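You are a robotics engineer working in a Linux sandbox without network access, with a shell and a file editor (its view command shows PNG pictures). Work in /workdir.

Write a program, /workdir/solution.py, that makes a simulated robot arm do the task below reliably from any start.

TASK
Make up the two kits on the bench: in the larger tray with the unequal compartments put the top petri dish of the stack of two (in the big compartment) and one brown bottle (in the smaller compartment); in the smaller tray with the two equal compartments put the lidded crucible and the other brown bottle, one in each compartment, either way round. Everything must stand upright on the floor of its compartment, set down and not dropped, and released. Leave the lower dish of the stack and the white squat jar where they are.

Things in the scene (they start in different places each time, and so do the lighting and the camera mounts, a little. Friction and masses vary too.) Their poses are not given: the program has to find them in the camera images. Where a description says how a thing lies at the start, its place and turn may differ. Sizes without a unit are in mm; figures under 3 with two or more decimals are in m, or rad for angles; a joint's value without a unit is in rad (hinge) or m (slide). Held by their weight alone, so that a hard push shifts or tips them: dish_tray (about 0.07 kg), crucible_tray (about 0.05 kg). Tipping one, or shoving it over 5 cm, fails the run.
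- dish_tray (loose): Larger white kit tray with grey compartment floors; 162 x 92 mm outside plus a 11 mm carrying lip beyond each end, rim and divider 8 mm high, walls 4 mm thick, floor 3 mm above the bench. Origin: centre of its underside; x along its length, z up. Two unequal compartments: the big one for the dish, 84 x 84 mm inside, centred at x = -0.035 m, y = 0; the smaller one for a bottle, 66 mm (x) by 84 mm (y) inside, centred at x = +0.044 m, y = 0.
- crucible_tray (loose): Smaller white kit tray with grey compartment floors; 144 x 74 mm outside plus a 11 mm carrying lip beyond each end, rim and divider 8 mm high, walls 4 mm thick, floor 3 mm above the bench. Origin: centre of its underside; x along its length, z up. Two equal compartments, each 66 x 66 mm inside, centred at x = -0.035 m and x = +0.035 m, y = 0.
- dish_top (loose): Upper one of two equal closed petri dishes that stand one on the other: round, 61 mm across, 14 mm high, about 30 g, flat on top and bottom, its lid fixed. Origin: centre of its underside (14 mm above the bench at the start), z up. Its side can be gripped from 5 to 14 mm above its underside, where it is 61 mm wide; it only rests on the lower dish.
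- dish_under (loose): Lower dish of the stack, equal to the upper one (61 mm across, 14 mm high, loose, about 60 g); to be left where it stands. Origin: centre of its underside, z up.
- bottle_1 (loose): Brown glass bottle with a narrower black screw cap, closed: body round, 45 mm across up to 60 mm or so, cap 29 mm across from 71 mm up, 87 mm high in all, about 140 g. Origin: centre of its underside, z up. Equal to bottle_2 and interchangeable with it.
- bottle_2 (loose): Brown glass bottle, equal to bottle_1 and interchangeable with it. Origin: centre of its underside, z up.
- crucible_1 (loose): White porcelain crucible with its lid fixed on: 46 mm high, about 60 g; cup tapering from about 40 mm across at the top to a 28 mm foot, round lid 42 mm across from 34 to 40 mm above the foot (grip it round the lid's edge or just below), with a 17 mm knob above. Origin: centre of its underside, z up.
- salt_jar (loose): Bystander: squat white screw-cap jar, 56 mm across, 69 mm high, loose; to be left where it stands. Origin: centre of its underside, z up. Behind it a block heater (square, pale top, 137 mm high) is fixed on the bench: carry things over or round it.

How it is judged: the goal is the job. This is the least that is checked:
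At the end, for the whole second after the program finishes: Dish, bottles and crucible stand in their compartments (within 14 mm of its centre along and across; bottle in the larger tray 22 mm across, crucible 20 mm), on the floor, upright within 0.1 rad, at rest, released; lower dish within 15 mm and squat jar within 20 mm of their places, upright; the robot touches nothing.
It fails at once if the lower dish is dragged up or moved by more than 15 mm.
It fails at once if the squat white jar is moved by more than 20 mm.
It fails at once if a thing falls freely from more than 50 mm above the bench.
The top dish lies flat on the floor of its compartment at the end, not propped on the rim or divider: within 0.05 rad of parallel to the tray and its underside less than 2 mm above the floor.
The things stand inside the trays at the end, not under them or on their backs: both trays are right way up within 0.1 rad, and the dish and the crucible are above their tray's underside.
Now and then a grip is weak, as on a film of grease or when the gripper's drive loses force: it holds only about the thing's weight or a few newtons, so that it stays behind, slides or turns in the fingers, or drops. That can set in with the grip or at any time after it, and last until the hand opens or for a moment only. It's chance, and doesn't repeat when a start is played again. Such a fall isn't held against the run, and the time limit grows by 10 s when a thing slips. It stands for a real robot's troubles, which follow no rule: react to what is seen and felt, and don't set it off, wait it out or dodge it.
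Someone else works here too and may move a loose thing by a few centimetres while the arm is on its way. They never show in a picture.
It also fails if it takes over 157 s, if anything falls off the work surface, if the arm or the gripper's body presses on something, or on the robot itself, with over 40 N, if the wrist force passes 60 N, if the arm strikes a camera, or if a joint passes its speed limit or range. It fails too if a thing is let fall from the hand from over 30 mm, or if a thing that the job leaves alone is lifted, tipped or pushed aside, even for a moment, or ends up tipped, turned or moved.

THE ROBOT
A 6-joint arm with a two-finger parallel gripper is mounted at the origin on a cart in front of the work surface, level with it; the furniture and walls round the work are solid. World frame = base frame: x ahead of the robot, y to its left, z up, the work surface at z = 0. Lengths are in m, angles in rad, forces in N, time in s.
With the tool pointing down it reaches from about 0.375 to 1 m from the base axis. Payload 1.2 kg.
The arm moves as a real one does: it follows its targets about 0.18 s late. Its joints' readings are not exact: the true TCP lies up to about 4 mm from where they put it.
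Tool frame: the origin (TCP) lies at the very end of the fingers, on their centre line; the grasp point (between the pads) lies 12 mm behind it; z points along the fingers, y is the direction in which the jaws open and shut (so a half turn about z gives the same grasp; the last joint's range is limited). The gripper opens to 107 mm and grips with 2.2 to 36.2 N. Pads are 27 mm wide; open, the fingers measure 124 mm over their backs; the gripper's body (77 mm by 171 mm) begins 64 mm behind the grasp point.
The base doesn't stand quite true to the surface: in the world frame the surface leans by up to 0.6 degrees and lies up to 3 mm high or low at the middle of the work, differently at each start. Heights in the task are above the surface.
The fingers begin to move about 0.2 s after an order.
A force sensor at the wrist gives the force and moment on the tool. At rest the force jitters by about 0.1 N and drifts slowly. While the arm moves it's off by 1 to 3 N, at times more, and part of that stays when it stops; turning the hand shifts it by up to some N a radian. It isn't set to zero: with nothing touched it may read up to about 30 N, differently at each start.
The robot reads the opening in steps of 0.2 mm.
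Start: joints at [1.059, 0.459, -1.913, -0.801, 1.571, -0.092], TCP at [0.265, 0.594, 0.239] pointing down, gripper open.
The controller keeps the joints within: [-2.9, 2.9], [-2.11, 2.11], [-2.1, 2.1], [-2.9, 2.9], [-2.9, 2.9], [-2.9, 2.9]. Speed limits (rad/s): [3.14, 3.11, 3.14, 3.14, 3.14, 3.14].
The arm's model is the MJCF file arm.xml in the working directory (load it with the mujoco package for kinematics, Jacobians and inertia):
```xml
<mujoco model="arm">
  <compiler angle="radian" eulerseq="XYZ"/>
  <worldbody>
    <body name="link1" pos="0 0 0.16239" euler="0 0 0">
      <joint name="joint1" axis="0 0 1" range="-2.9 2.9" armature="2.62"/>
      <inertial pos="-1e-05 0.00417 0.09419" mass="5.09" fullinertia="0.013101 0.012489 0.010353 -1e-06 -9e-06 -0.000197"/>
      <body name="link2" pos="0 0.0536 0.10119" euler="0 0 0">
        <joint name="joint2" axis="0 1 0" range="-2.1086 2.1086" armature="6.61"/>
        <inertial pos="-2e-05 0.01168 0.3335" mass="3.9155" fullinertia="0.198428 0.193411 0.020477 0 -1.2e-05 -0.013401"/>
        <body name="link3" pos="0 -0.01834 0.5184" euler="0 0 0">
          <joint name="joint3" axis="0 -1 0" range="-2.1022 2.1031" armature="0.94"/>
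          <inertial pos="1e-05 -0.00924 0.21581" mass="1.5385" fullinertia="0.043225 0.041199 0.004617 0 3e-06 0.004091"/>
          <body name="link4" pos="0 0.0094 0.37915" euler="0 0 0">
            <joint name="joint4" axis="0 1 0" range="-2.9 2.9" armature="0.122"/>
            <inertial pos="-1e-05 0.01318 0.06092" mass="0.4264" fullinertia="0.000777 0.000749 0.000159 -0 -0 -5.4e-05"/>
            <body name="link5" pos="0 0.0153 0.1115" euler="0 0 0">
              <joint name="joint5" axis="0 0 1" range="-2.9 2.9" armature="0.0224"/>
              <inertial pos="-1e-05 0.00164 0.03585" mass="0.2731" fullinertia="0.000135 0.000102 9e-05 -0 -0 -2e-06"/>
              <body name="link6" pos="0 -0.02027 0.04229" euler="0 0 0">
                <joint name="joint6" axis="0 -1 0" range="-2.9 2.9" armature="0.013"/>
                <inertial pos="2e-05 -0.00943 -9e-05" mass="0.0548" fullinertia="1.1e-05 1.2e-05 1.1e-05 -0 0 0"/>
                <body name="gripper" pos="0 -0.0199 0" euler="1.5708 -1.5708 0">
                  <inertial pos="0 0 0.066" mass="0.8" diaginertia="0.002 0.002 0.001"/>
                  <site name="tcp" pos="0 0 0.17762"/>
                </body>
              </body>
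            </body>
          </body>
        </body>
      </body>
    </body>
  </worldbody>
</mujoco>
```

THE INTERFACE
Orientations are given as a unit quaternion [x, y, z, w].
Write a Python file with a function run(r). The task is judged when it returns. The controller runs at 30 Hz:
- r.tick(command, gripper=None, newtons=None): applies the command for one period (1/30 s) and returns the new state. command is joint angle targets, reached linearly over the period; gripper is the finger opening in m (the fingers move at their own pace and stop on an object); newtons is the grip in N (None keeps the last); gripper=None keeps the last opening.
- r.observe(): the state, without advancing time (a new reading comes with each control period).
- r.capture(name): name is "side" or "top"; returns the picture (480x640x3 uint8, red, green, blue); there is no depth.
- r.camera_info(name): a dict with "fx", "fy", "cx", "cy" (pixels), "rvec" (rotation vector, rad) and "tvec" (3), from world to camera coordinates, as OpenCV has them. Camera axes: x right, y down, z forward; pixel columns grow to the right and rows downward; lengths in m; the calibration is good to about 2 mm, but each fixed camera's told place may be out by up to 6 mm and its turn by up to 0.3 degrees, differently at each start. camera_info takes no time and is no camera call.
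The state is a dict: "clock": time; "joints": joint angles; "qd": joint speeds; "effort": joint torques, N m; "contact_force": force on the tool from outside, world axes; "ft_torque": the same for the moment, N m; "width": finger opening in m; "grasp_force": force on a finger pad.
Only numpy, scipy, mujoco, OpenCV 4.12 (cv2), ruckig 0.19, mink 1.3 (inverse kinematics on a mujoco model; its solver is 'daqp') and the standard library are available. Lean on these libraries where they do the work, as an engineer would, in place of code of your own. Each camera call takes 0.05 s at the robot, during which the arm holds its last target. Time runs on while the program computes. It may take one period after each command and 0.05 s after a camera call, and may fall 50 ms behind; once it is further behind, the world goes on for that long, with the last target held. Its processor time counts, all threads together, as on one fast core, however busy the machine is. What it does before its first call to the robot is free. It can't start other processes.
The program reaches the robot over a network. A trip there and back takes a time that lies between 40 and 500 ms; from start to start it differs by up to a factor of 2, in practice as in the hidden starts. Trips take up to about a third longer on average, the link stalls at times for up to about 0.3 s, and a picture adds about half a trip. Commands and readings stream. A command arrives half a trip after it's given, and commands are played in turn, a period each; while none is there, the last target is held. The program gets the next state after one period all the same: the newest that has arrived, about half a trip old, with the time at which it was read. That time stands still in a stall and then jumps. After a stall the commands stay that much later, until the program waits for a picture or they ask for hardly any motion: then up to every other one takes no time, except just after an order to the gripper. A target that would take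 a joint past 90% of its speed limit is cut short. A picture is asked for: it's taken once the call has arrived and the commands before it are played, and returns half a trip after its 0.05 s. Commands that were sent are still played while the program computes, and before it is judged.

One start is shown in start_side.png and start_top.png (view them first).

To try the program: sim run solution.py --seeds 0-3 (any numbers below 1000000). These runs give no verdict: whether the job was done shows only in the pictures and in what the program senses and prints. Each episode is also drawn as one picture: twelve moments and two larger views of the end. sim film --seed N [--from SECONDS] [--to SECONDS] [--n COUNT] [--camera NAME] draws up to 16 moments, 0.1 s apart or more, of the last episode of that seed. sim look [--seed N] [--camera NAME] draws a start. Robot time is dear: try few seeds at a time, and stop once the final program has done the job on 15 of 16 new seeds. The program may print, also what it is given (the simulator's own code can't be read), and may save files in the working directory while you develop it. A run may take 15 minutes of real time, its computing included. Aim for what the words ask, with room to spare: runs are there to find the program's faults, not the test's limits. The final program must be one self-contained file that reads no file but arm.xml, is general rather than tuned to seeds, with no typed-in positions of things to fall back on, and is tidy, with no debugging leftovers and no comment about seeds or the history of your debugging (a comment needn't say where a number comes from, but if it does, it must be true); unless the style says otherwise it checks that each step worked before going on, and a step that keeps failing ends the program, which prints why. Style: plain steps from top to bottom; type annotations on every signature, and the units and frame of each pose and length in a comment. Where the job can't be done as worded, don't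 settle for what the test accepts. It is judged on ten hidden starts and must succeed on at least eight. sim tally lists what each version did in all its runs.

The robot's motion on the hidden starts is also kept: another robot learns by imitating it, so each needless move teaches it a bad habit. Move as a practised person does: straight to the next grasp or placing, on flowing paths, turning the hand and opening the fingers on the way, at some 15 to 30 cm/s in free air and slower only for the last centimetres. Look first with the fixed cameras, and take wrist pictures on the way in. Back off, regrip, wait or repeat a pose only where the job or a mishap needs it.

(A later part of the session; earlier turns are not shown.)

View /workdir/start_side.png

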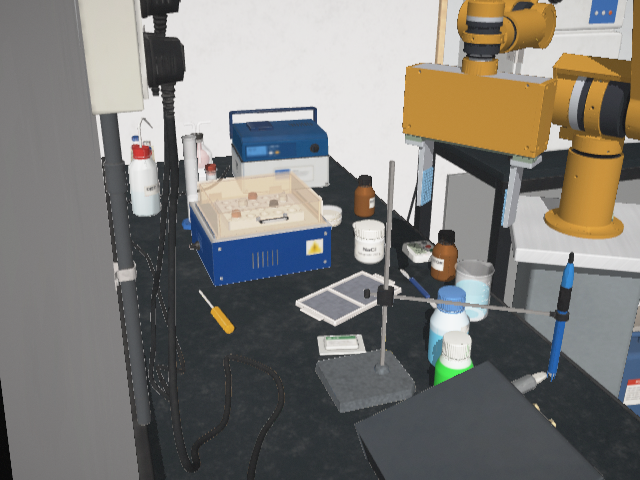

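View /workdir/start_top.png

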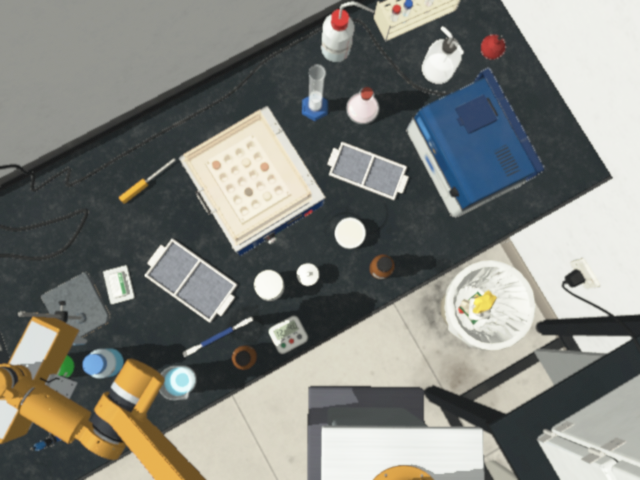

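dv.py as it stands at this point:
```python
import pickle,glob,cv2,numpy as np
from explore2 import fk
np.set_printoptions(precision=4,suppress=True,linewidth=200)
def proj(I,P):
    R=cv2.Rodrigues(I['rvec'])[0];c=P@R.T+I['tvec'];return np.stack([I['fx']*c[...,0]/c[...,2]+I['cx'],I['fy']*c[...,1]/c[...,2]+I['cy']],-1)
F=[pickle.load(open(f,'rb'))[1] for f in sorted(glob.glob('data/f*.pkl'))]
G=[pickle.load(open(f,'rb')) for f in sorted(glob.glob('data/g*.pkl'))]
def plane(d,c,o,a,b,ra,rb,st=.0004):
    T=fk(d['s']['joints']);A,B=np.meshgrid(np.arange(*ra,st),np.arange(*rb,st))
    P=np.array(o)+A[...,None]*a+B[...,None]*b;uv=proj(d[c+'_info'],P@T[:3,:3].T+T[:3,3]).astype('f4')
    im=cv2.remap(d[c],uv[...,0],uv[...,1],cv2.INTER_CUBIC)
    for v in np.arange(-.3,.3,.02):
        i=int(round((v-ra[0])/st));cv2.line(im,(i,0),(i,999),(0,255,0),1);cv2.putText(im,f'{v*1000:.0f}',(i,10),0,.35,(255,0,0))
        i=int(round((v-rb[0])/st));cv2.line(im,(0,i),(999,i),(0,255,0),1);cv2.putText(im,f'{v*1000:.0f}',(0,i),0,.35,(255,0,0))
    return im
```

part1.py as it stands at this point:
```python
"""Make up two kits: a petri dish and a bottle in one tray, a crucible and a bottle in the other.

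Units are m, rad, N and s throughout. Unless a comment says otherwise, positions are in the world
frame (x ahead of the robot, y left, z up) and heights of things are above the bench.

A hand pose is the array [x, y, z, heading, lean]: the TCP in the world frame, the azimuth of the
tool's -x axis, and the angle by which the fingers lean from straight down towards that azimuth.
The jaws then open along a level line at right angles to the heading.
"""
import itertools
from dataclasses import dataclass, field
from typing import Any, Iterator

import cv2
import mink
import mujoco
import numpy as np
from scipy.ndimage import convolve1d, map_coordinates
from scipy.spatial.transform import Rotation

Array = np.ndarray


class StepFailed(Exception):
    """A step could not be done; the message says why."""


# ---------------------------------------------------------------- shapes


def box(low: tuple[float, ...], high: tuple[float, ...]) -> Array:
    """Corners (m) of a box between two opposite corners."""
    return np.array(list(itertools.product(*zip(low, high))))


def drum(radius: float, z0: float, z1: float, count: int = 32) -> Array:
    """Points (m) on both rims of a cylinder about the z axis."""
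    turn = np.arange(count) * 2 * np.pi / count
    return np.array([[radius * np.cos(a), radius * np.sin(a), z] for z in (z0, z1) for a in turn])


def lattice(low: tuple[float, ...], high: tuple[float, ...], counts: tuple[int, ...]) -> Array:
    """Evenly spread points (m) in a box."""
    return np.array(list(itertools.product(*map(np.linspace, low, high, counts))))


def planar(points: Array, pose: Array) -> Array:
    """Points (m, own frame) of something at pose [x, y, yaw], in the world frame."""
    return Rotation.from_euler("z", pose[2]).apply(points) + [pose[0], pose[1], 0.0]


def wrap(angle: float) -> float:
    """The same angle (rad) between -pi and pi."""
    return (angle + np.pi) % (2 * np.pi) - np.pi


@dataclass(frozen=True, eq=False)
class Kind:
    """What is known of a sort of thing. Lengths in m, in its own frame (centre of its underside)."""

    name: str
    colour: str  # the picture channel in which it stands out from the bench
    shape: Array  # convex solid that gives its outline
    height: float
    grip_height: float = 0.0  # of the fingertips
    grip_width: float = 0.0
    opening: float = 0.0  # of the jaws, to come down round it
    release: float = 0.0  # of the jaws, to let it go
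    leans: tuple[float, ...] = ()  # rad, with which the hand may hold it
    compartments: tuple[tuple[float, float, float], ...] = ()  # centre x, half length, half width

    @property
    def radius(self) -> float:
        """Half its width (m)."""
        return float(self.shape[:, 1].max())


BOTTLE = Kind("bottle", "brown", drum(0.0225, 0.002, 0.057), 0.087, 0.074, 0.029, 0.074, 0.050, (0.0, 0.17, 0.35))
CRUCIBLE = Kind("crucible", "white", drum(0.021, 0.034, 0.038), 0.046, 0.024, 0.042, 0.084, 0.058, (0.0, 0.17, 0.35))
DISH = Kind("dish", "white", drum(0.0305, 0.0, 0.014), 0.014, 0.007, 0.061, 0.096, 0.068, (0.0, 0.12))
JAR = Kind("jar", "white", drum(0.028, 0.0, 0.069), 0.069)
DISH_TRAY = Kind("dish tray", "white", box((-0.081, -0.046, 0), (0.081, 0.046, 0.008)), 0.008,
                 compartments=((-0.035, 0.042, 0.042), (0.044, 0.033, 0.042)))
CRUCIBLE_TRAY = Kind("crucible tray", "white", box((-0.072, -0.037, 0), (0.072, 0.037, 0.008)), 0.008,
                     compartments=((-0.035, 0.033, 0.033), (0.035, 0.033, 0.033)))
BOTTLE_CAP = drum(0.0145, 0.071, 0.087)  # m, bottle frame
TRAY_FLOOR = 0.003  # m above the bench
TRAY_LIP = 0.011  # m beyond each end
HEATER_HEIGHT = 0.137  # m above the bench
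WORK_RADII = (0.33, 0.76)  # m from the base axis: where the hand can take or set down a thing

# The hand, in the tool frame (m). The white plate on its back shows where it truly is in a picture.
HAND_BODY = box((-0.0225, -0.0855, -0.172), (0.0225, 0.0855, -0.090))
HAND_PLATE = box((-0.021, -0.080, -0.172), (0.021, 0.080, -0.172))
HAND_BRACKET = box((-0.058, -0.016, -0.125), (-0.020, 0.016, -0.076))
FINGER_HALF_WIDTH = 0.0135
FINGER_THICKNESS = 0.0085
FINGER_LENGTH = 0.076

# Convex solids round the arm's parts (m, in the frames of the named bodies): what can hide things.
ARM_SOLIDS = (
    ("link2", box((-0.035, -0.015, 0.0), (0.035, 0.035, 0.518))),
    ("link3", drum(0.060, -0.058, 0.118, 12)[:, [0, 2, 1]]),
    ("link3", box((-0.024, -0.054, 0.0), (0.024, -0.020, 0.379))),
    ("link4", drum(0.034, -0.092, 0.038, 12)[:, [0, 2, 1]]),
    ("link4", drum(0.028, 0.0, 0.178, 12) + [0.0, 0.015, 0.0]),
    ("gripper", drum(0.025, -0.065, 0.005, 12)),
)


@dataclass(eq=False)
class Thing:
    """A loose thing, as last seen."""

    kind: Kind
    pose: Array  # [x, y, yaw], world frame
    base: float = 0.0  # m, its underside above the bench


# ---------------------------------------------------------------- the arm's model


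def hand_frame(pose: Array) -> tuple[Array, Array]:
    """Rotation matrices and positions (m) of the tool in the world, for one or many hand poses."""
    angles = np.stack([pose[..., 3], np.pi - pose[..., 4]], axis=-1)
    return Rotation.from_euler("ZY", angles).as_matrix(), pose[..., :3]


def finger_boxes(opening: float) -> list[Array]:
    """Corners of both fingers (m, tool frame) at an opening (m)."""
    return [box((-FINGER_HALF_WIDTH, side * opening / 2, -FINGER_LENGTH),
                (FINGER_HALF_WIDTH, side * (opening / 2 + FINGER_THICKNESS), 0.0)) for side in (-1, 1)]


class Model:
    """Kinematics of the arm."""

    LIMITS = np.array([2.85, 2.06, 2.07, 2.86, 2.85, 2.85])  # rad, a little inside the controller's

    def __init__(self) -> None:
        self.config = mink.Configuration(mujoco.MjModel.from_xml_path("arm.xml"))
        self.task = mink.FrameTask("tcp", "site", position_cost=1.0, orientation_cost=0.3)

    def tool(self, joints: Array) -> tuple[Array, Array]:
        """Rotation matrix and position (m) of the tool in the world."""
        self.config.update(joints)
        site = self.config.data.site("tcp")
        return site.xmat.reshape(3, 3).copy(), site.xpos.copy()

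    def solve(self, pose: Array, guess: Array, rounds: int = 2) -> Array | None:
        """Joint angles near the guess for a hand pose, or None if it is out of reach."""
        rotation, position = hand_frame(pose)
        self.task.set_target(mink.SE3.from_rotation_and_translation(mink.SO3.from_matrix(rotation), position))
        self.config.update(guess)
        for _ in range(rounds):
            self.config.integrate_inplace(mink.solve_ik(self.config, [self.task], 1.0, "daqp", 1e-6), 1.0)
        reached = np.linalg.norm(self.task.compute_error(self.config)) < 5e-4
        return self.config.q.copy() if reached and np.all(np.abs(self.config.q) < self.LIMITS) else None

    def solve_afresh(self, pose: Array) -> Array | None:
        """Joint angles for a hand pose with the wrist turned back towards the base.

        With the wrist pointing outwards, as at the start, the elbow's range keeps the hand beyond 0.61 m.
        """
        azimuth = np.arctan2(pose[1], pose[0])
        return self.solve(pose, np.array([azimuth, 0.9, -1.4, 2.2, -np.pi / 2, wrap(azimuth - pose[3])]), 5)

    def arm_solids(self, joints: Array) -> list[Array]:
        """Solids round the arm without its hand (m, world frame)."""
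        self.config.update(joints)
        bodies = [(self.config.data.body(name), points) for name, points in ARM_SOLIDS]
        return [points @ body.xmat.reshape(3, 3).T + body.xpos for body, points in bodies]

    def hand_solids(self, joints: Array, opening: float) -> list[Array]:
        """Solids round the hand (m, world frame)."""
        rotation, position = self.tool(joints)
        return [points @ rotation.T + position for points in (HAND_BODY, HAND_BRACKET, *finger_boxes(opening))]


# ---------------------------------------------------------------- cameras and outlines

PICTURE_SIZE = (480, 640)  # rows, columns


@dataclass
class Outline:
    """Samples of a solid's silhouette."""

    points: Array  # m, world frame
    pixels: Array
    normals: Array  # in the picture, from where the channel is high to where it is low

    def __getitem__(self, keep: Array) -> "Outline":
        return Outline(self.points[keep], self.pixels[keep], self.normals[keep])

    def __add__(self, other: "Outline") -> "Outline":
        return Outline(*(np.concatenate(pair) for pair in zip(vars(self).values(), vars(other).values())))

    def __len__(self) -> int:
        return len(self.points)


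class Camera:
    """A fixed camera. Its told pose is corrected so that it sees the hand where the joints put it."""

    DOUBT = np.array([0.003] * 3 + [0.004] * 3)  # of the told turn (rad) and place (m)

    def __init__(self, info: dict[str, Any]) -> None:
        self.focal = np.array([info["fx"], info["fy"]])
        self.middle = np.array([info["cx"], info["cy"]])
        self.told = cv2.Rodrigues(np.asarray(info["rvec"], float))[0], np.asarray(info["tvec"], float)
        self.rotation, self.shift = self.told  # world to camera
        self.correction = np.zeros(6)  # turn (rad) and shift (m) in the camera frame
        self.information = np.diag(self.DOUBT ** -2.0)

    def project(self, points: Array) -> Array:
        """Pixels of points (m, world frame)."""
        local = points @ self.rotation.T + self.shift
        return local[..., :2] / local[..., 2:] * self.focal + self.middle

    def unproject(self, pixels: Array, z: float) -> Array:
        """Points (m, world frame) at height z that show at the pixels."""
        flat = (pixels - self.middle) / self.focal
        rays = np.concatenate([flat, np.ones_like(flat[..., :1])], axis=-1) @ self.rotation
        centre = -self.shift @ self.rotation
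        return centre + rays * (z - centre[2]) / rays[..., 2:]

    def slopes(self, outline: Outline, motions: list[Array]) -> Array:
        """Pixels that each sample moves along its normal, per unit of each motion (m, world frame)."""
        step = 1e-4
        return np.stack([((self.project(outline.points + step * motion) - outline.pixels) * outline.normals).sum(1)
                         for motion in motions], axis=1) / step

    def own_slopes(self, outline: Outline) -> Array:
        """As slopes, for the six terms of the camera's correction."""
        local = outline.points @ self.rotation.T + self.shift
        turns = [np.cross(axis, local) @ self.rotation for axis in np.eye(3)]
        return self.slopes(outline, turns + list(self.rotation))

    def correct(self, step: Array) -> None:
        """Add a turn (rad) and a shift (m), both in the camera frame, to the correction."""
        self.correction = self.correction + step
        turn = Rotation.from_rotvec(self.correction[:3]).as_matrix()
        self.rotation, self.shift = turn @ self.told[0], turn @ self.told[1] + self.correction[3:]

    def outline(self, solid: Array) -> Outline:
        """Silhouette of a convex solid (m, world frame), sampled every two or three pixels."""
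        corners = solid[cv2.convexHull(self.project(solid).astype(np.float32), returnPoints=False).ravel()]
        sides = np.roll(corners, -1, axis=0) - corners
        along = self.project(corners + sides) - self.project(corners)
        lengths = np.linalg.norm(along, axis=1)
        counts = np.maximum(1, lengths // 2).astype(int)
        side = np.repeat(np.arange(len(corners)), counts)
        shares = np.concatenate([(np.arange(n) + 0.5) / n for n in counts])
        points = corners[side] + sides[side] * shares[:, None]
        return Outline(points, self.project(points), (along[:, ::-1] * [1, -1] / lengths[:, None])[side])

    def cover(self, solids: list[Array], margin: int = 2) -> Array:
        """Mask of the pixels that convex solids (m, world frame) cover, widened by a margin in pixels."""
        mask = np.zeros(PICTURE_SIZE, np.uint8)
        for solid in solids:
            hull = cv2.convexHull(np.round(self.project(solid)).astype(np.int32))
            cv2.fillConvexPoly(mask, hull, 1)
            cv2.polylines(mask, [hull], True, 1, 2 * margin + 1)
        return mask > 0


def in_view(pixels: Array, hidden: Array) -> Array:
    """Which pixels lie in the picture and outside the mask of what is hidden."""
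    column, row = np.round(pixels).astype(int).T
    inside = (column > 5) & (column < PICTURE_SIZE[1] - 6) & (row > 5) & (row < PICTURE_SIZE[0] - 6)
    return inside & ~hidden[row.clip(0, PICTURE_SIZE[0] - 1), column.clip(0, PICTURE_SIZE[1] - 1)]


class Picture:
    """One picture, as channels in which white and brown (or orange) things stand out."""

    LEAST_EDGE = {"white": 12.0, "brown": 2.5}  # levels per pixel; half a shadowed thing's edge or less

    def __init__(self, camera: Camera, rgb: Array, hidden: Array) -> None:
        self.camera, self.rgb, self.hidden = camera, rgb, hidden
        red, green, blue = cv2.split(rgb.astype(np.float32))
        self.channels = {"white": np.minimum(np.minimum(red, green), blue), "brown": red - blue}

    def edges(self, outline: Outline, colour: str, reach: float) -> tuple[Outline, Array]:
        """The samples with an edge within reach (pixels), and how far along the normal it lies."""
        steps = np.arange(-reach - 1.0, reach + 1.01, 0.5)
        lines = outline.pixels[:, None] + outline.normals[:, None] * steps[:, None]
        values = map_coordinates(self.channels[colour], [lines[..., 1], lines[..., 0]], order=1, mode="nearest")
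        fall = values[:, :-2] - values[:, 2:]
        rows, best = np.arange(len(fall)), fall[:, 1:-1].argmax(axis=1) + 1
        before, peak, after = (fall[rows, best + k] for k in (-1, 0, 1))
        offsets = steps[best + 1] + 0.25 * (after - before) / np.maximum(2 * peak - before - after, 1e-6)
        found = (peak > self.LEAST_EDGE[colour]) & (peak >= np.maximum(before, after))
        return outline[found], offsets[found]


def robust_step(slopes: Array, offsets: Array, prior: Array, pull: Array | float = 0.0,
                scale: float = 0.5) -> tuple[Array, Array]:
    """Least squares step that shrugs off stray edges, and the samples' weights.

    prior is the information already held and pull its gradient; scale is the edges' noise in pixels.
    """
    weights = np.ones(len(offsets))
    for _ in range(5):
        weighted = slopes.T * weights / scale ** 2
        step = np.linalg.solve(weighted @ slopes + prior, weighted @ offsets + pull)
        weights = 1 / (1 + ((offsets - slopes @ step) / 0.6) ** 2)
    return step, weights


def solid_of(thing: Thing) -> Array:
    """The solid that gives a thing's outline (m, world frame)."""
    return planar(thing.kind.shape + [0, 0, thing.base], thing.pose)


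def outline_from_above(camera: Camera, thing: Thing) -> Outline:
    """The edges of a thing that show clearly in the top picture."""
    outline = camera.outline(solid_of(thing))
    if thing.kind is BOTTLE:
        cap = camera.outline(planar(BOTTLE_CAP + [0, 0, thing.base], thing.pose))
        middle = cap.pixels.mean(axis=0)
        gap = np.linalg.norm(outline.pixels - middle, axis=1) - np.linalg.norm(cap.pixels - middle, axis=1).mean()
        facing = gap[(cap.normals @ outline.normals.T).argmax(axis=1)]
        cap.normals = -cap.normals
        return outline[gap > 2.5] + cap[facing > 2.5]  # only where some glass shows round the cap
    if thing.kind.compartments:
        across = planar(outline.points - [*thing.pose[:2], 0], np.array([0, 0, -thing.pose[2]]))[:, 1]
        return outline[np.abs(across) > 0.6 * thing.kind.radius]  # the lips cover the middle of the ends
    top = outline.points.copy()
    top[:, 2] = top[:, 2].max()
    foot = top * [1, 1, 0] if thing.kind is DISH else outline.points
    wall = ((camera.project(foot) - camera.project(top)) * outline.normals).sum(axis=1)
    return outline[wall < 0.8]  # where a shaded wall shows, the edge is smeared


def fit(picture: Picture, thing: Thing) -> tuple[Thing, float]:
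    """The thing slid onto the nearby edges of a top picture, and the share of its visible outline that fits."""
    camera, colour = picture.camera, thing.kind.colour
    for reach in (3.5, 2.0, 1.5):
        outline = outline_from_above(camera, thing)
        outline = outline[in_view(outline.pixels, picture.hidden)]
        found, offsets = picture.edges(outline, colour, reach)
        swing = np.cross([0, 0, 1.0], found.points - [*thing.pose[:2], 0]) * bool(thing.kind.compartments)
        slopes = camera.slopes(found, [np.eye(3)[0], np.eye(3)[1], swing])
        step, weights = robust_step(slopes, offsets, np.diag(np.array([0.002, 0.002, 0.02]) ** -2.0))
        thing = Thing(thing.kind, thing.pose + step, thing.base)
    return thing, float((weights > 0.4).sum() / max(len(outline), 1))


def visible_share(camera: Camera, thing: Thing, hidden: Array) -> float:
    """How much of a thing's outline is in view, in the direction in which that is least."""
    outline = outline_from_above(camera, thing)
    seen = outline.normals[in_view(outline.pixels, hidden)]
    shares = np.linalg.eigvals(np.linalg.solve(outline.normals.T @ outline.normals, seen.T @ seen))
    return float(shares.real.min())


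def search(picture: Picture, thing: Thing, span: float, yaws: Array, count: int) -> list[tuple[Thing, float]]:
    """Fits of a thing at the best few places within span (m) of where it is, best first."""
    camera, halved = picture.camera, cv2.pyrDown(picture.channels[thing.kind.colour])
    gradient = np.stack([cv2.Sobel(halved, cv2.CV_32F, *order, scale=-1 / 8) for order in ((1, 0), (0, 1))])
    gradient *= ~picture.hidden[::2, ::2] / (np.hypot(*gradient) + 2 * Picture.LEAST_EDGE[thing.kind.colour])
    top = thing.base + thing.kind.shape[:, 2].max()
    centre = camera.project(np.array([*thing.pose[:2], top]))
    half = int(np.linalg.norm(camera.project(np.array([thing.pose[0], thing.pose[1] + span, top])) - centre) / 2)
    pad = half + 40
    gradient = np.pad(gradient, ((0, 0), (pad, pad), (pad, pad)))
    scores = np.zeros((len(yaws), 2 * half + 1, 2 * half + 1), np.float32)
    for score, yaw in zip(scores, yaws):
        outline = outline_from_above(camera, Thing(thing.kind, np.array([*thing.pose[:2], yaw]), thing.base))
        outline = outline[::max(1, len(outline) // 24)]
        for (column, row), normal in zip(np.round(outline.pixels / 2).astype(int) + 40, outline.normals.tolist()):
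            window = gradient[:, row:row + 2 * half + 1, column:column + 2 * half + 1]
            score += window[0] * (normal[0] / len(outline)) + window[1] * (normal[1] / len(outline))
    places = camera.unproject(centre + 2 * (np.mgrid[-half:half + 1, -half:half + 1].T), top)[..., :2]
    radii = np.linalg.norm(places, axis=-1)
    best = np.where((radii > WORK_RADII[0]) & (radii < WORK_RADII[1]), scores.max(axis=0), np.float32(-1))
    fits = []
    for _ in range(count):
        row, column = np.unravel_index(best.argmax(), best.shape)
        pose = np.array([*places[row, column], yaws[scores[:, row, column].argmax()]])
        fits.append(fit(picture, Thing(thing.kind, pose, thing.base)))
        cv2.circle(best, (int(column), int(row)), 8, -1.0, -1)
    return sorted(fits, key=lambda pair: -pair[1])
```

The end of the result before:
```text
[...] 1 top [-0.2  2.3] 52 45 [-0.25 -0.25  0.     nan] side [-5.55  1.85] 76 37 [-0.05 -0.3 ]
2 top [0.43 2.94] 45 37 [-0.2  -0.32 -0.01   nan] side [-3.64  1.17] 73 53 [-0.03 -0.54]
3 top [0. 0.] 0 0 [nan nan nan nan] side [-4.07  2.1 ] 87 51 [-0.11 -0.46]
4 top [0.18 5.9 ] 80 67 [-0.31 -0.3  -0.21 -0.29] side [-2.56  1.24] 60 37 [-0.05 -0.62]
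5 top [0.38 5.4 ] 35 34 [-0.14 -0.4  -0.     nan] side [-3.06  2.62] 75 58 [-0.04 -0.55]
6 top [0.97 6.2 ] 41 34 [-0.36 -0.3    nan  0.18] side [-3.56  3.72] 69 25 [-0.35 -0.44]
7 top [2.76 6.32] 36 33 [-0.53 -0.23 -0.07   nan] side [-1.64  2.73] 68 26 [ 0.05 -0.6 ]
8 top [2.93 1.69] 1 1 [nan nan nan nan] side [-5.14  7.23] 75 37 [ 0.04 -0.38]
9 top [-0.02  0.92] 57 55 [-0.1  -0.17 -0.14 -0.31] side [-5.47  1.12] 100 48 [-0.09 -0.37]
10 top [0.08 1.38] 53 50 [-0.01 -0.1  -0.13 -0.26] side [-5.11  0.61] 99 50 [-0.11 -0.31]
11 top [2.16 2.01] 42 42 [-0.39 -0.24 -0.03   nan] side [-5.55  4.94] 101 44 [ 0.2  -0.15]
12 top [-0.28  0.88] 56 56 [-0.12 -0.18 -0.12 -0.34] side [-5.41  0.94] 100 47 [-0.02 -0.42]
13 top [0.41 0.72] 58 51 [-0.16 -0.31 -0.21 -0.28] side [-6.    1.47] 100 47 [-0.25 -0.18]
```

```bash
cd /workdir; cat > t3.py <<'E'
from dv import G,F
from part1 import *
m=Model()
sh={0:([5,-2.3],[0,-8]),1:([0,-6],[-7.5,4.5]),2:([0,2.5],[-4,1.5])}
rows=[]
for k,c,idx in ((0,'side',(1,3,4,7,11)),(2,'side',(2,5,6,8,9)),(0,'top',(1,4,6,7,11)),(2,'top',(2,4,5,7,9))):
  o=[]
  for i in idx:
    d=F[k][i];q=d['s']['joints'];R,p=m.tool(q);cam=Camera(d[c+'_info']);cam.correct(np.r_[0,0,0,np.array(sh[k][c=='side'])/1000,0])
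    u=cam.project(np.array([0,0,-.17 if c=='top' else -.10])@R.T+p).round().astype(int)-65
    im=cv2.resize(d[c][u[1]:u[1]+130,u[0]:u[0]+130],None,fx=3,fy=3,interpolation=cv2.INTER_CUBIC)
    for S in ([HAND_PLATE] if c=='top' else [HAND_BODY,*finger_boxes(.107)]):
      for x in cam.outline(S@R.T+p).pixels: cv2.circle(im,tuple(((x-u+.5)*3-.5).round().astype(int)),1,(255,0,255),-1)
    o.append(im)
  rows.append(np.hstack(o))
cv2.imwrite('pics/ov.png',np.vstack(rows)[...,::-1])
E
python t3.py
```

View /workdir/pics/ov.png

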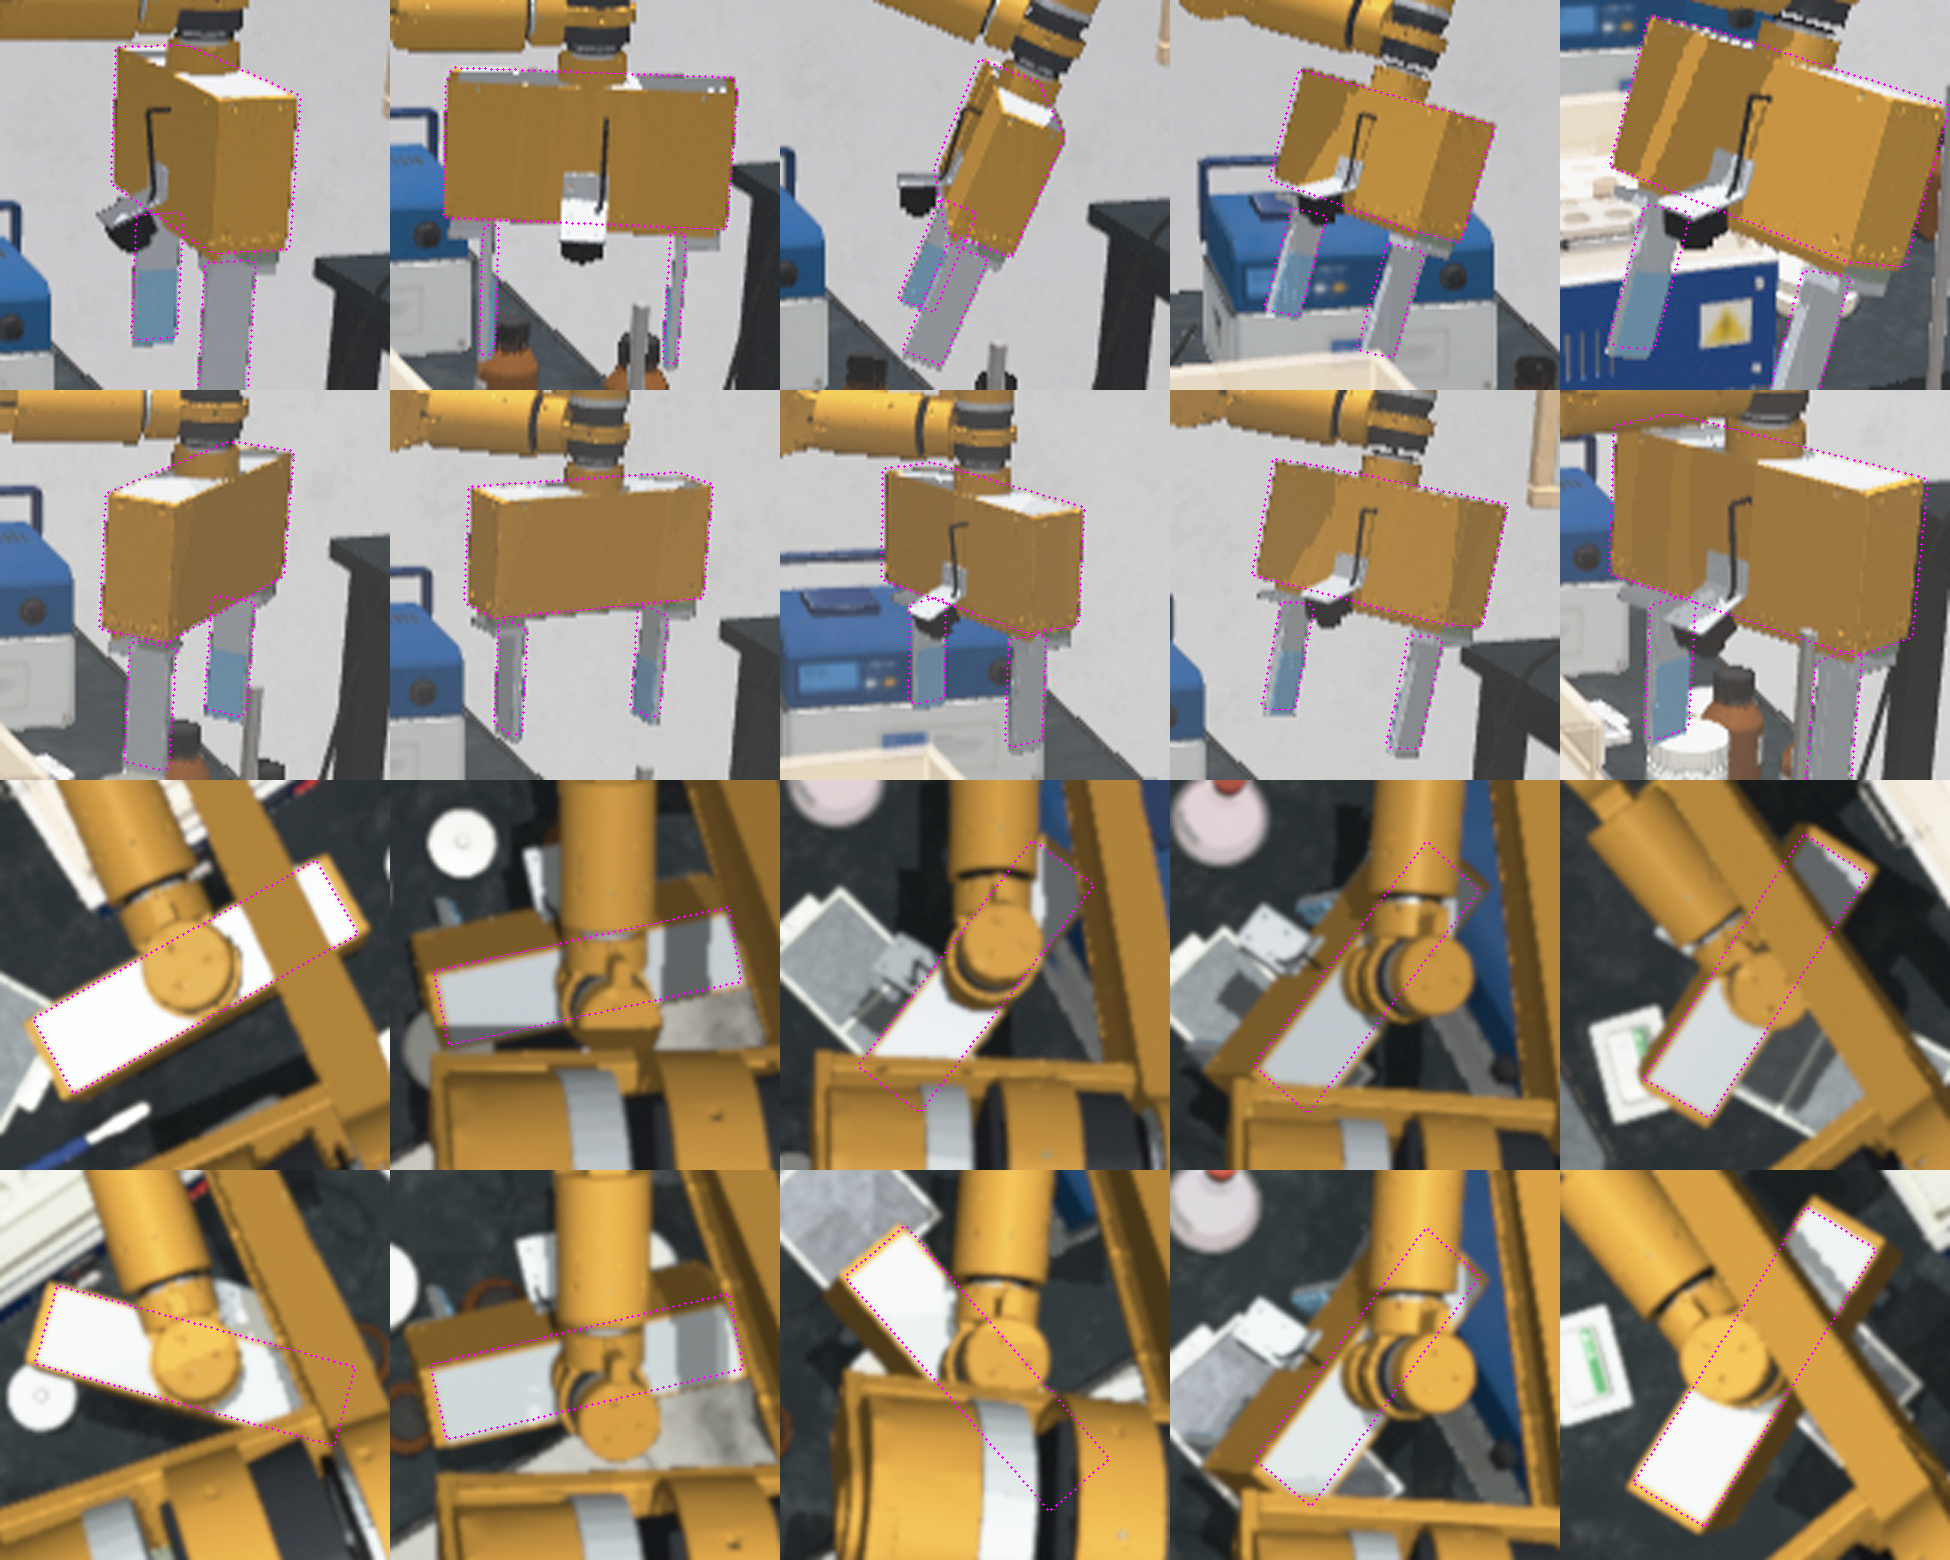

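```bash
cd /workdir; cat > t4.py <<'E'
from dv import G,F
from part1 import *
from scipy.optimize import least_squares
np.set_printoptions(precision=2,suppress=True,linewidth=200)
m=Model()
sh={0:([5,-2.3],[0,-8]),1:([0,-6],[-7.5,4.5]),2:([0,2.5],[-4,1.5])}
# dims: plate hx,hy,z ; body hx,hy,zbottom
g=np.array([21,80,-173,22,85,-92.5,0,0.]);X=np.zeros((3,18))
for k in range(3): X[k,3:5]=sh[k][0];X[k,9:11]=np.array(sh[k][1])+[0,2.5]
def solids(g):
    g=g/1000;return dict(plate=box((-g[0]+g[6],-g[1]+g[7],g[2]),(g[0]+g[6],g[1]+g[7],g[2])),body=box((-g[3],-g[4],g[2]),(g[3],g[4],g[5])))
def cams(k,x):
    o={}
    for c,s in(('top',x[:6]),('side',x[6:12])): o[c]=Camera(F[k][0][c+'_info']);o[c].correct(s/1000)
    return o
for it in range(4):
    obs=[];S=solids(g)
    for k in range(3):
        C=cams(k,X[k])
        for i,d in enumerate(F[k]):
            q=d['s']['joints']+X[k,12:]/1000;R,p=m.tool(q)
            for c,name in(('top','plate'),('side','body'),('side','f0'),('side','f1')):
                cam=C[c];hid=cam.cover(m.arm_solids(q)) if c=='top' else np.zeros((480,640),bool)
                pic=Picture(cam,d[c],hid);sol=S[name] if name in S else finger_boxes(.107)[int(name[1])]
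                o=cam.outline(sol@R.T+p);L=(o.points-p)@R;keep=in_view(o.pixels,hid)
                if name=='body': keep&=L[:,2]>-.168
                if name[0]=='f':
                    keep&=L[:,2]>-.0001;o.normals=-o.normals
                    bg=map_coordinates(pic.channels['white'],(o.pixels-3*o.normals).T[::-1],order=1);keep&=bg>175
                    pic.channels['white']=d[c].astype('f4').mean(2)
                f,off=pic.edges(o[keep],'brown' if name=='body' else 'white',3 if it<2 else 2)
                if len(f)==0: continue
                L=(f.points-p)@R;lo,hi=sol.min(0),sol.max(0)
                obs.append((k,i,c,name,(L-lo)/np.maximum(hi-lo,1e-9)*(hi-lo>1e-6),f.pixels+off[:,None]*f.normals,f.normals))
    def res(v,split=False):
        g=v[:8];X=v[8:].reshape(3,18);S=solids(g);C=[cams(k,X[k]) for k in range(3)];out=[];T={}
        for k,i,c,name,u,px,n in obs:
            if (k,i) not in T:T[k,i]=m.tool(F[k][i]['s']['joints']+X[k,12:]/1000)
            R,p=T[k,i];sol=S[name] if name in S else finger_boxes(.107)[int(name[1])];lo,hi=sol.min(0),sol.max(0)
            out.append(((C[k][c].project((lo+u*(hi-lo))@R.T+p)-px)*n).sum(1))
        if split:return out
        return np.concatenate(out+[(X/np.r_[[3]*3,[4]*3,[3]*3,[4]*3,[2]*6]).ravel()*.5])
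    v=least_squares(res,np.r_[g,X.ravel()],loss='soft_l1',f_scale=.4,max_nfev=8).x;g=v[:8];X=v[8:].reshape(3,18);print(g)
print(X)
R=res(v,True)
for nm in('plate','body','f0','f1'):
    r=np.concatenate([x for o,x in zip(obs,R) if o[3]==nm]);print(nm,len(r),np.median(r),np.median(abs(r)))
for k in range(3):
    print([ (m.tool(d['s']['joints']+X[k,12:]/1000)[1]-m.tool(d['s']['joints'])[1]).round(4).tolist() for d in F[k][::3]])
E
python t4.py
```

```text
[  20.53   79.8  -176.04   21.35   85.04  -94.06   -0.31   -0.01]
[  20.58   79.94 -177.02   21.58   84.93  -94.34    0.23   -0.03]
[  20.59   79.98 -177.34   21.58   85.07  -94.78    0.19   -0.08]
[  20.59   79.98 -177.3    21.53   85.1   -94.82    0.19   -0.08]
[[-1.62  3.94 -0.29  0.01 -2.48  0.2   5.    3.96  0.36 -4.23  2.07 -2.49 -3.15  2.03  0.44 -5.86 -0.05  1.44]
 [ 1.17 -2.47  2.49  1.83 -3.06  0.17 -2.87 -2.2   2.96 -4.16  4.4   1.72 -3.49  1.94  0.73 -6.45  0.42  1.38]
 [-3.23  0.23  5.83 -1.34  2.02  7.04 -2.69  0.13 -2.77 -2.17  1.77  6.92 -3.48  1.72  0.04 -7.53  0.72  1.53]]
plate 1679 -0.02035713985328833 0.12550220224132635
body 3154 0.012959409286708258 0.21151874679144686
f0 128 -0.18622175454298187 0.39067405427673085
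f1 106 0.1286738757562941 0.34621274309561423
[[0.0026, 0.0004, -0.0002], [0.0018, -0.001, -0.0018], [0.0012, -0.0019, -0.002], [0.0022, -0.0005, -0.002], [0.0022, -0.0005, -0.002]]
[[0.0028, 0.0006, 0.0], [0.0021, -0.0012, -0.0018], [0.0015, -0.0023, -0.002], [0.0026, -0.0006, -0.002], [0.0026, -0.0005, -0.002]]
[[0.0027, 0.0006, 0.0001], [0.0021, -0.0013, -0.002], [0.0015, -0.0023, -0.0022], [0.0026, -0.0007, -0.0021], [0.0026, -0.0006, -0.0021]]
```

```bash
cd /workdir; python - <<'E'
s=open('part1.py').read()
s=s.replace("box((-0.0225, -0.0855, -0.172), (0.0225, 0.0855, -0.090))","box((-0.0215, -0.085, -0.1775), (0.0215, 0.085, -0.095))")
s=s.replace("box((-0.021, -0.080, -0.172), (0.021, 0.080, -0.172))","box((-0.0206, -0.080, -0.1775), (0.0206, 0.080, -0.1775))")
s=s.replace('''        weights = 1 / (1 + ((offsets - slopes @ step) / 0.6) ** 2)
''','''        weights = 1 / (1 + ((offsets - slopes @ step) / tolerance) ** 2)
''').replace('''    for _ in range(5):
        weighted''','''    for tolerance in (2.0, 1.2, 0.8, 0.6, 0.6):  # pixels
        weighted''')
s+='''

def calibrate(picture: Picture, rotation: Array, position: Array, from_above: bool) -> bool:
    """Correct a camera by the hand, which stands still at the given tool pose. False if too little of it shows."""
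    camera = picture.camera
    start = camera.correction
    for reach in (3.0, 2.0) if camera.calibrated else (9.0, 4.0, 2.0):
        outline = camera.outline((HAND_PLATE if from_above else HAND_BODY) @ rotation.T + position)
        if not from_above:  # the top edges are white, not orange
            outline = outline[(outline.points - position) @ rotation[:, 2] > HAND_BODY[0, 2] + 0.005]
        outline = outline[in_view(outline.pixels, picture.hidden)]
        found, offsets = picture.edges(outline, "white" if from_above else "brown", reach)
        slopes = camera.own_slopes(found)
        step, weights = robust_step(slopes, offsets, camera.information,
                                    camera.information @ (start - camera.correction), scale=1.5)
        camera.correct(step)
    normals = found.normals[weights > 0.4]
    if len(normals) < 0.45 * len(outline) or np.linalg.eigvalsh(normals.T @ normals)[0] < 4:
        camera.correct(start - camera.correction)
        return False
    camera.information = camera.information + (slopes.T * weights) @ slopes / 1.5 ** 2
    camera.calibrated = True
    return True


def bench_plane(picture: Picture, things: list[Thing]) -> Array:
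    """[a, b, c] of the bench surface z = a x + b y + c, from how high the things stand in the side picture."""
    camera = picture.camera
    middle = np.mean([thing.pose[:2] for thing in things], axis=0)
    prior = np.diag(np.array([0.005, 0.005, 0.003]) ** -2.0)
    plane = np.zeros(3)  # two slopes, and the height at the middle
    for reach in (3.5, 2.0):
        rows, misses = [], []
        for thing in things:
            lift = [0, 0, np.append(thing.pose[:2] - middle, 1.0) @ plane]
            outline = camera.outline(solid_of(thing) + lift)
            nearer = [planar(drum(other.kind.radius, 0, other.base + other.kind.height, 12), other.pose)
                      for other in things if other.pose[1] > thing.pose[1]]
            keep = in_view(outline.pixels, camera.cover(nearer) | picture.hidden) & (np.abs(outline.normals[:, 1]) > 0.7)
            found, offsets = picture.edges(outline[keep], thing.kind.colour, reach)
            where = np.column_stack([found.points[:, :2] - middle, np.ones(len(found))])
            rows.append(camera.slopes(found, [np.eye(3)[2]]) * where)
            misses.append(offsets)
            if DEBUG and reach==2.0:
                z=offsets/rows[-1][:,2]*1000; up=found.normals[:,1]<0
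                print('   ',thing.kind.name,thing.pose[:2].round(2),round(lift[2]*1000,1),keep.sum(),*[(int(u.sum()),np.percentile(z[u],[25,50,75]).round(1).tolist()) for u in(up,~up) if u.any()], 'up' if up.any() else '')
        plane = plane + robust_step(np.concatenate(rows), np.concatenate(misses), prior, -prior @ plane, 1.5)[0]
    return np.append(plane[:2], plane[2] - plane[:2] @ middle)
DEBUG=1
'''
s=s.replace("        self.information = np.diag(self.DOUBT ** -2.0)\n","        self.information = np.diag(self.DOUBT ** -2.0)\n        self.calibrated = False\n")
open('part1.py','w').write(s)
E
cat > t5.py <<'E'
from dv import G,F
from part1 import *
np.set_printoptions(precision=2,suppress=True,linewidth=200)
m=Model();Z=np.zeros((480,640),bool)
for k,P in enumerate(F):
    print('run',k)
    C={c:Camera(P[0][c+'_info']) for c in('top','side')}
    for i in (2,10,4,7,3,5,6,8,11):
        d=P[i];q=d['s']['joints'];R,p=m.tool(q);row=[]
        for c in C:
            one=Camera(d[c+'_info']);hid=one.cover(m.arm_solids(q)) if c=='top' else Z
            ok=calibrate(Picture(one,d[c],hid),R,p,c=='top');ok2=calibrate(Picture(C[c],d[c],hid),R,p,c=='top')
            pt=np.array([.47,.15,0.02]);row+=[c,ok,one.project(pt)-Camera(d[c+'_info']).project(pt),ok2,C[c].project(pt)-Camera(d[c+'_info']).project(pt)]
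        print(i,*row)
    d=P[0];cam=C['top'];q=d['s']['joints']
    pic=Picture(cam,d['top'],cam.cover(m.arm_solids(q)+m.hand_solids(q,.107)));T=[]
    for kd,b,y,n in ((DISH_TRAY,0,np.arange(0,np.pi,.1),1),(CRUCIBLE_TRAY,0,np.arange(0,np.pi,.1),1),(BOTTLE,0,[0],2),(CRUCIBLE,0,[0],1),(DISH,.014,[0],1),(JAR,0,[0],1)):
        T+=[t for t,s in search(pic,Thing(kd,np.array([.5,.2,0]),b),.45,y,4)[:n]]
    print(bench_plane(Picture(C['side'],d['side'],Z),T)*1000)
E
python t5.py
```

```text
run 0
2 top True [ 3.08 -0.85] True [ 3.08 -0.85] side True [-0.07 -1.54] True [-0.07 -1.54]
10 top True [ 3.33 -1.1 ] True [ 3.19 -0.9 ] side True [-0.75 -1.1 ] True [-0.36 -1.41]
4 top True [ 3.18 -0.91] True [ 3.23 -0.93] side True [ 0.1  -1.81] True [-0.25 -1.5 ]
7 top True [ 3.17 -0.43] True [ 3.27 -0.85] side True [ 0.41 -2.08] True [-0.17 -1.64]
3 top False [0. 0.] False [ 3.27 -0.85] side True [-0.25 -0.64] True [-0.18 -1.57]
5 top True [ 3.12 -0.52] True [ 3.25 -0.83] side True [ 0.61 -1.86] True [-0.11 -1.66]
6 top True [ 3.19 -0.28] True [ 3.26 -0.81] side True [ 0.38 -1.2 ] True [-0.09 -1.67]
8 top False [0. 0.] False [ 3.26 -0.81] side True [0.02 0.26] True [-0.1  -1.68]
11 top True [ 3.04 -1.21] True [ 3.23 -0.83] side True [-1.74  1.82] True [-0.12 -1.63]
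    dish tray [0.44 0.43] 0.2 116 (47, [0.1, 0.3, 0.4]) (48, [-1.2, -0.3, 0.0]) up
    crucible tray [0.65 0.06] 0.1 75 (3, [-0.2, 2.4, 2.6]) (28, [-1.5, 0.7, 3.2]) up
    bottle [0.51 0.04] -0.2 15 (12, [-2.4, -1.7, -0.1]) (3, [0.8, 1.3, 1.6]) up
    bottle [0.42 0.05] -0.3 17 (11, [-3.4, -2.2, -0.3]) (4, [-1.2, -0.6, -0.0]) up
    crucible [0.52 0.12] -0.1 24 (12, [-0.9, -0.3, -0.0]) (12, [0.3, 0.6, 1.0]) up
    dish [0.49 0.2 ] -0.0 24 (11, [0.2, 0.5, 0.9]) (12, [-1.5, -1.2, -1.1]) up
    jar [0.38 0.13] -0.3 25 (12, [-1.1, -0.5, -0.3]) (12, [1.3, 2.3, 3.7]) up
[ 2.65  1.32 -1.59]
run 1
2 top True [ 0.43 -3.  ] True [ 0.43 -3.  ] side True [-3.92  4.75] True [-3.92  4.75]
10 top True [ 0.22 -3.42] True [ 0.3  -3.06] side True [-4.5   4.82] True [-4.2   4.82]
4 top True [ 0.18 -2.81] True [ 0.22 -3.  ] side True [-3.94  4.69] True [-4.21  4.8 ]
7 top True [ 0.69 -2.54] True [ 0.27 -2.96] side True [-3.42  4.69] True [-4.1   4.78]
3 top False [0. 0.] False [ 0.27 -2.96] side True [-4.08  5.19] True [-4.16  4.86]
5 top True [ 0.47 -2.13] True [ 0.24 -2.9 ] side True [-3.43  5.02] True [-4.15  4.91]
6 top False [0. 0.] False [ 0.24 -2.9 ] side True [-3.28  4.95] True [-4.11  4.89]
8 top False [0. 0.] False [ 0.24 -2.9 ] side True [-3.66  5.03] True [-4.12  4.88]
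11 top True [ 0.1  -3.69] True [ 0.2  -2.95] side True [-4.59  4.85] True [-4.16  4.91]
    dish tray [0.63 0.05] 1.6 64 (3, [0.9, 2.8, 3.3]) (13, [0.0, 0.8, 1.7]) up
    crucible tray [0.5  0.48] 4.7 97 (49, [-0.1, 0.2, 0.6]) (42, [-0.1, 0.1, 0.3]) up
    bottle [ 0.52 -0.08] 0.3 25 (13, [-1.7, -1.0, -0.7]) (12, [0.2, 0.5, 1.1]) up
    bottle [0.42 0.23] 2.6 24 (10, [-3.7, -2.8, -1.4]) (11, [0.5, 0.8, 1.1]) up
    crucible [0.44 0.05] 1.1 23 (10, [-4.0, -1.1, -1.0]) (10, [0.0, 0.4, 1.0]) up
    dish [0.39 0.15] 1.9 15 (7, [-1.1, -0.9, -0.4]) (3, [-1.7, -1.6, -1.5]) up
    jar [0.53 0.15] 2.2 24 (11, [-0.7, -0.2, 0.4]) (4, [3.9, 4.7, 4.9]) up
[ 3.36  8.   -0.68]
run 2
2 top True [0.42 1.98] True [0.42 1.98] side True [-2.1   3.28] True [-2.1   3.28]
10 top True [0.6  0.83] True [0.33 1.85] side True [-2.34  2.91] True [-2.18  3.1 ]
4 top True [-0.4   2.38] True [0.05 2.16] side True [-2.15  3.  ] True [-2.18  3.07]
7 top False [0. 0.] False [0.05 2.16] side True [-1.32  3.54] True [-1.98  3.1 ]
3 top False [0. 0.] False [0.05 2.16] side True [-2.17  3.57] True [-1.99  3.13]
5 top True [-0.28  3.45] True [-0.06  2.29] side True [-1.66  3.57] True [-1.99  3.17]
6 top False [0. 0.] False [-0.06  2.29] side True [-1.52  3.78] True [-1.96  3.18]
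8 top False [0. 0.] False [-0.06  2.29] side True [-2.41  5.3 ] True [-1.96  3.15]
11 top True [0.88 0.63] True [-0.04  2.23] side True [-2.89  5.21] True [-1.96  3.14]
    dish tray [0.63 0.05] 5.1 87 (17, [0.6, 1.8, 3.5]) (30, [-1.0, 0.7, 3.1]) up
    crucible tray [0.43 0.43] 6.4 103 (46, [-0.2, 0.3, 0.9]) (35, [-0.4, 0.0, 0.8]) up
    bottle [0.39 0.16] 5.9 25 (11, [-2.9, -2.3, -0.9]) (10, [1.4, 2.1, 2.6]) up
    bottle [0.46 0.1 ] 5.6 17 (12, [-2.5, -1.5, 0.0]) (5, [1.4, 1.8, 1.8]) up
    crucible [0.44 0.3 ] 6.1 24 (12, [-0.7, -0.3, 0.1]) (12, [0.8, 1.1, 1.7]) up
    dish [0.48 0.  ] 5.3 3 (3, [0.7, 0.7, 0.7]) up
    jar [0.48 0.17] 5.7 16 (12, [0.2, 0.4, 1.0]) (4, [4.0, 4.5, 5.0]) up
[-0.13  1.13  6.12]
```

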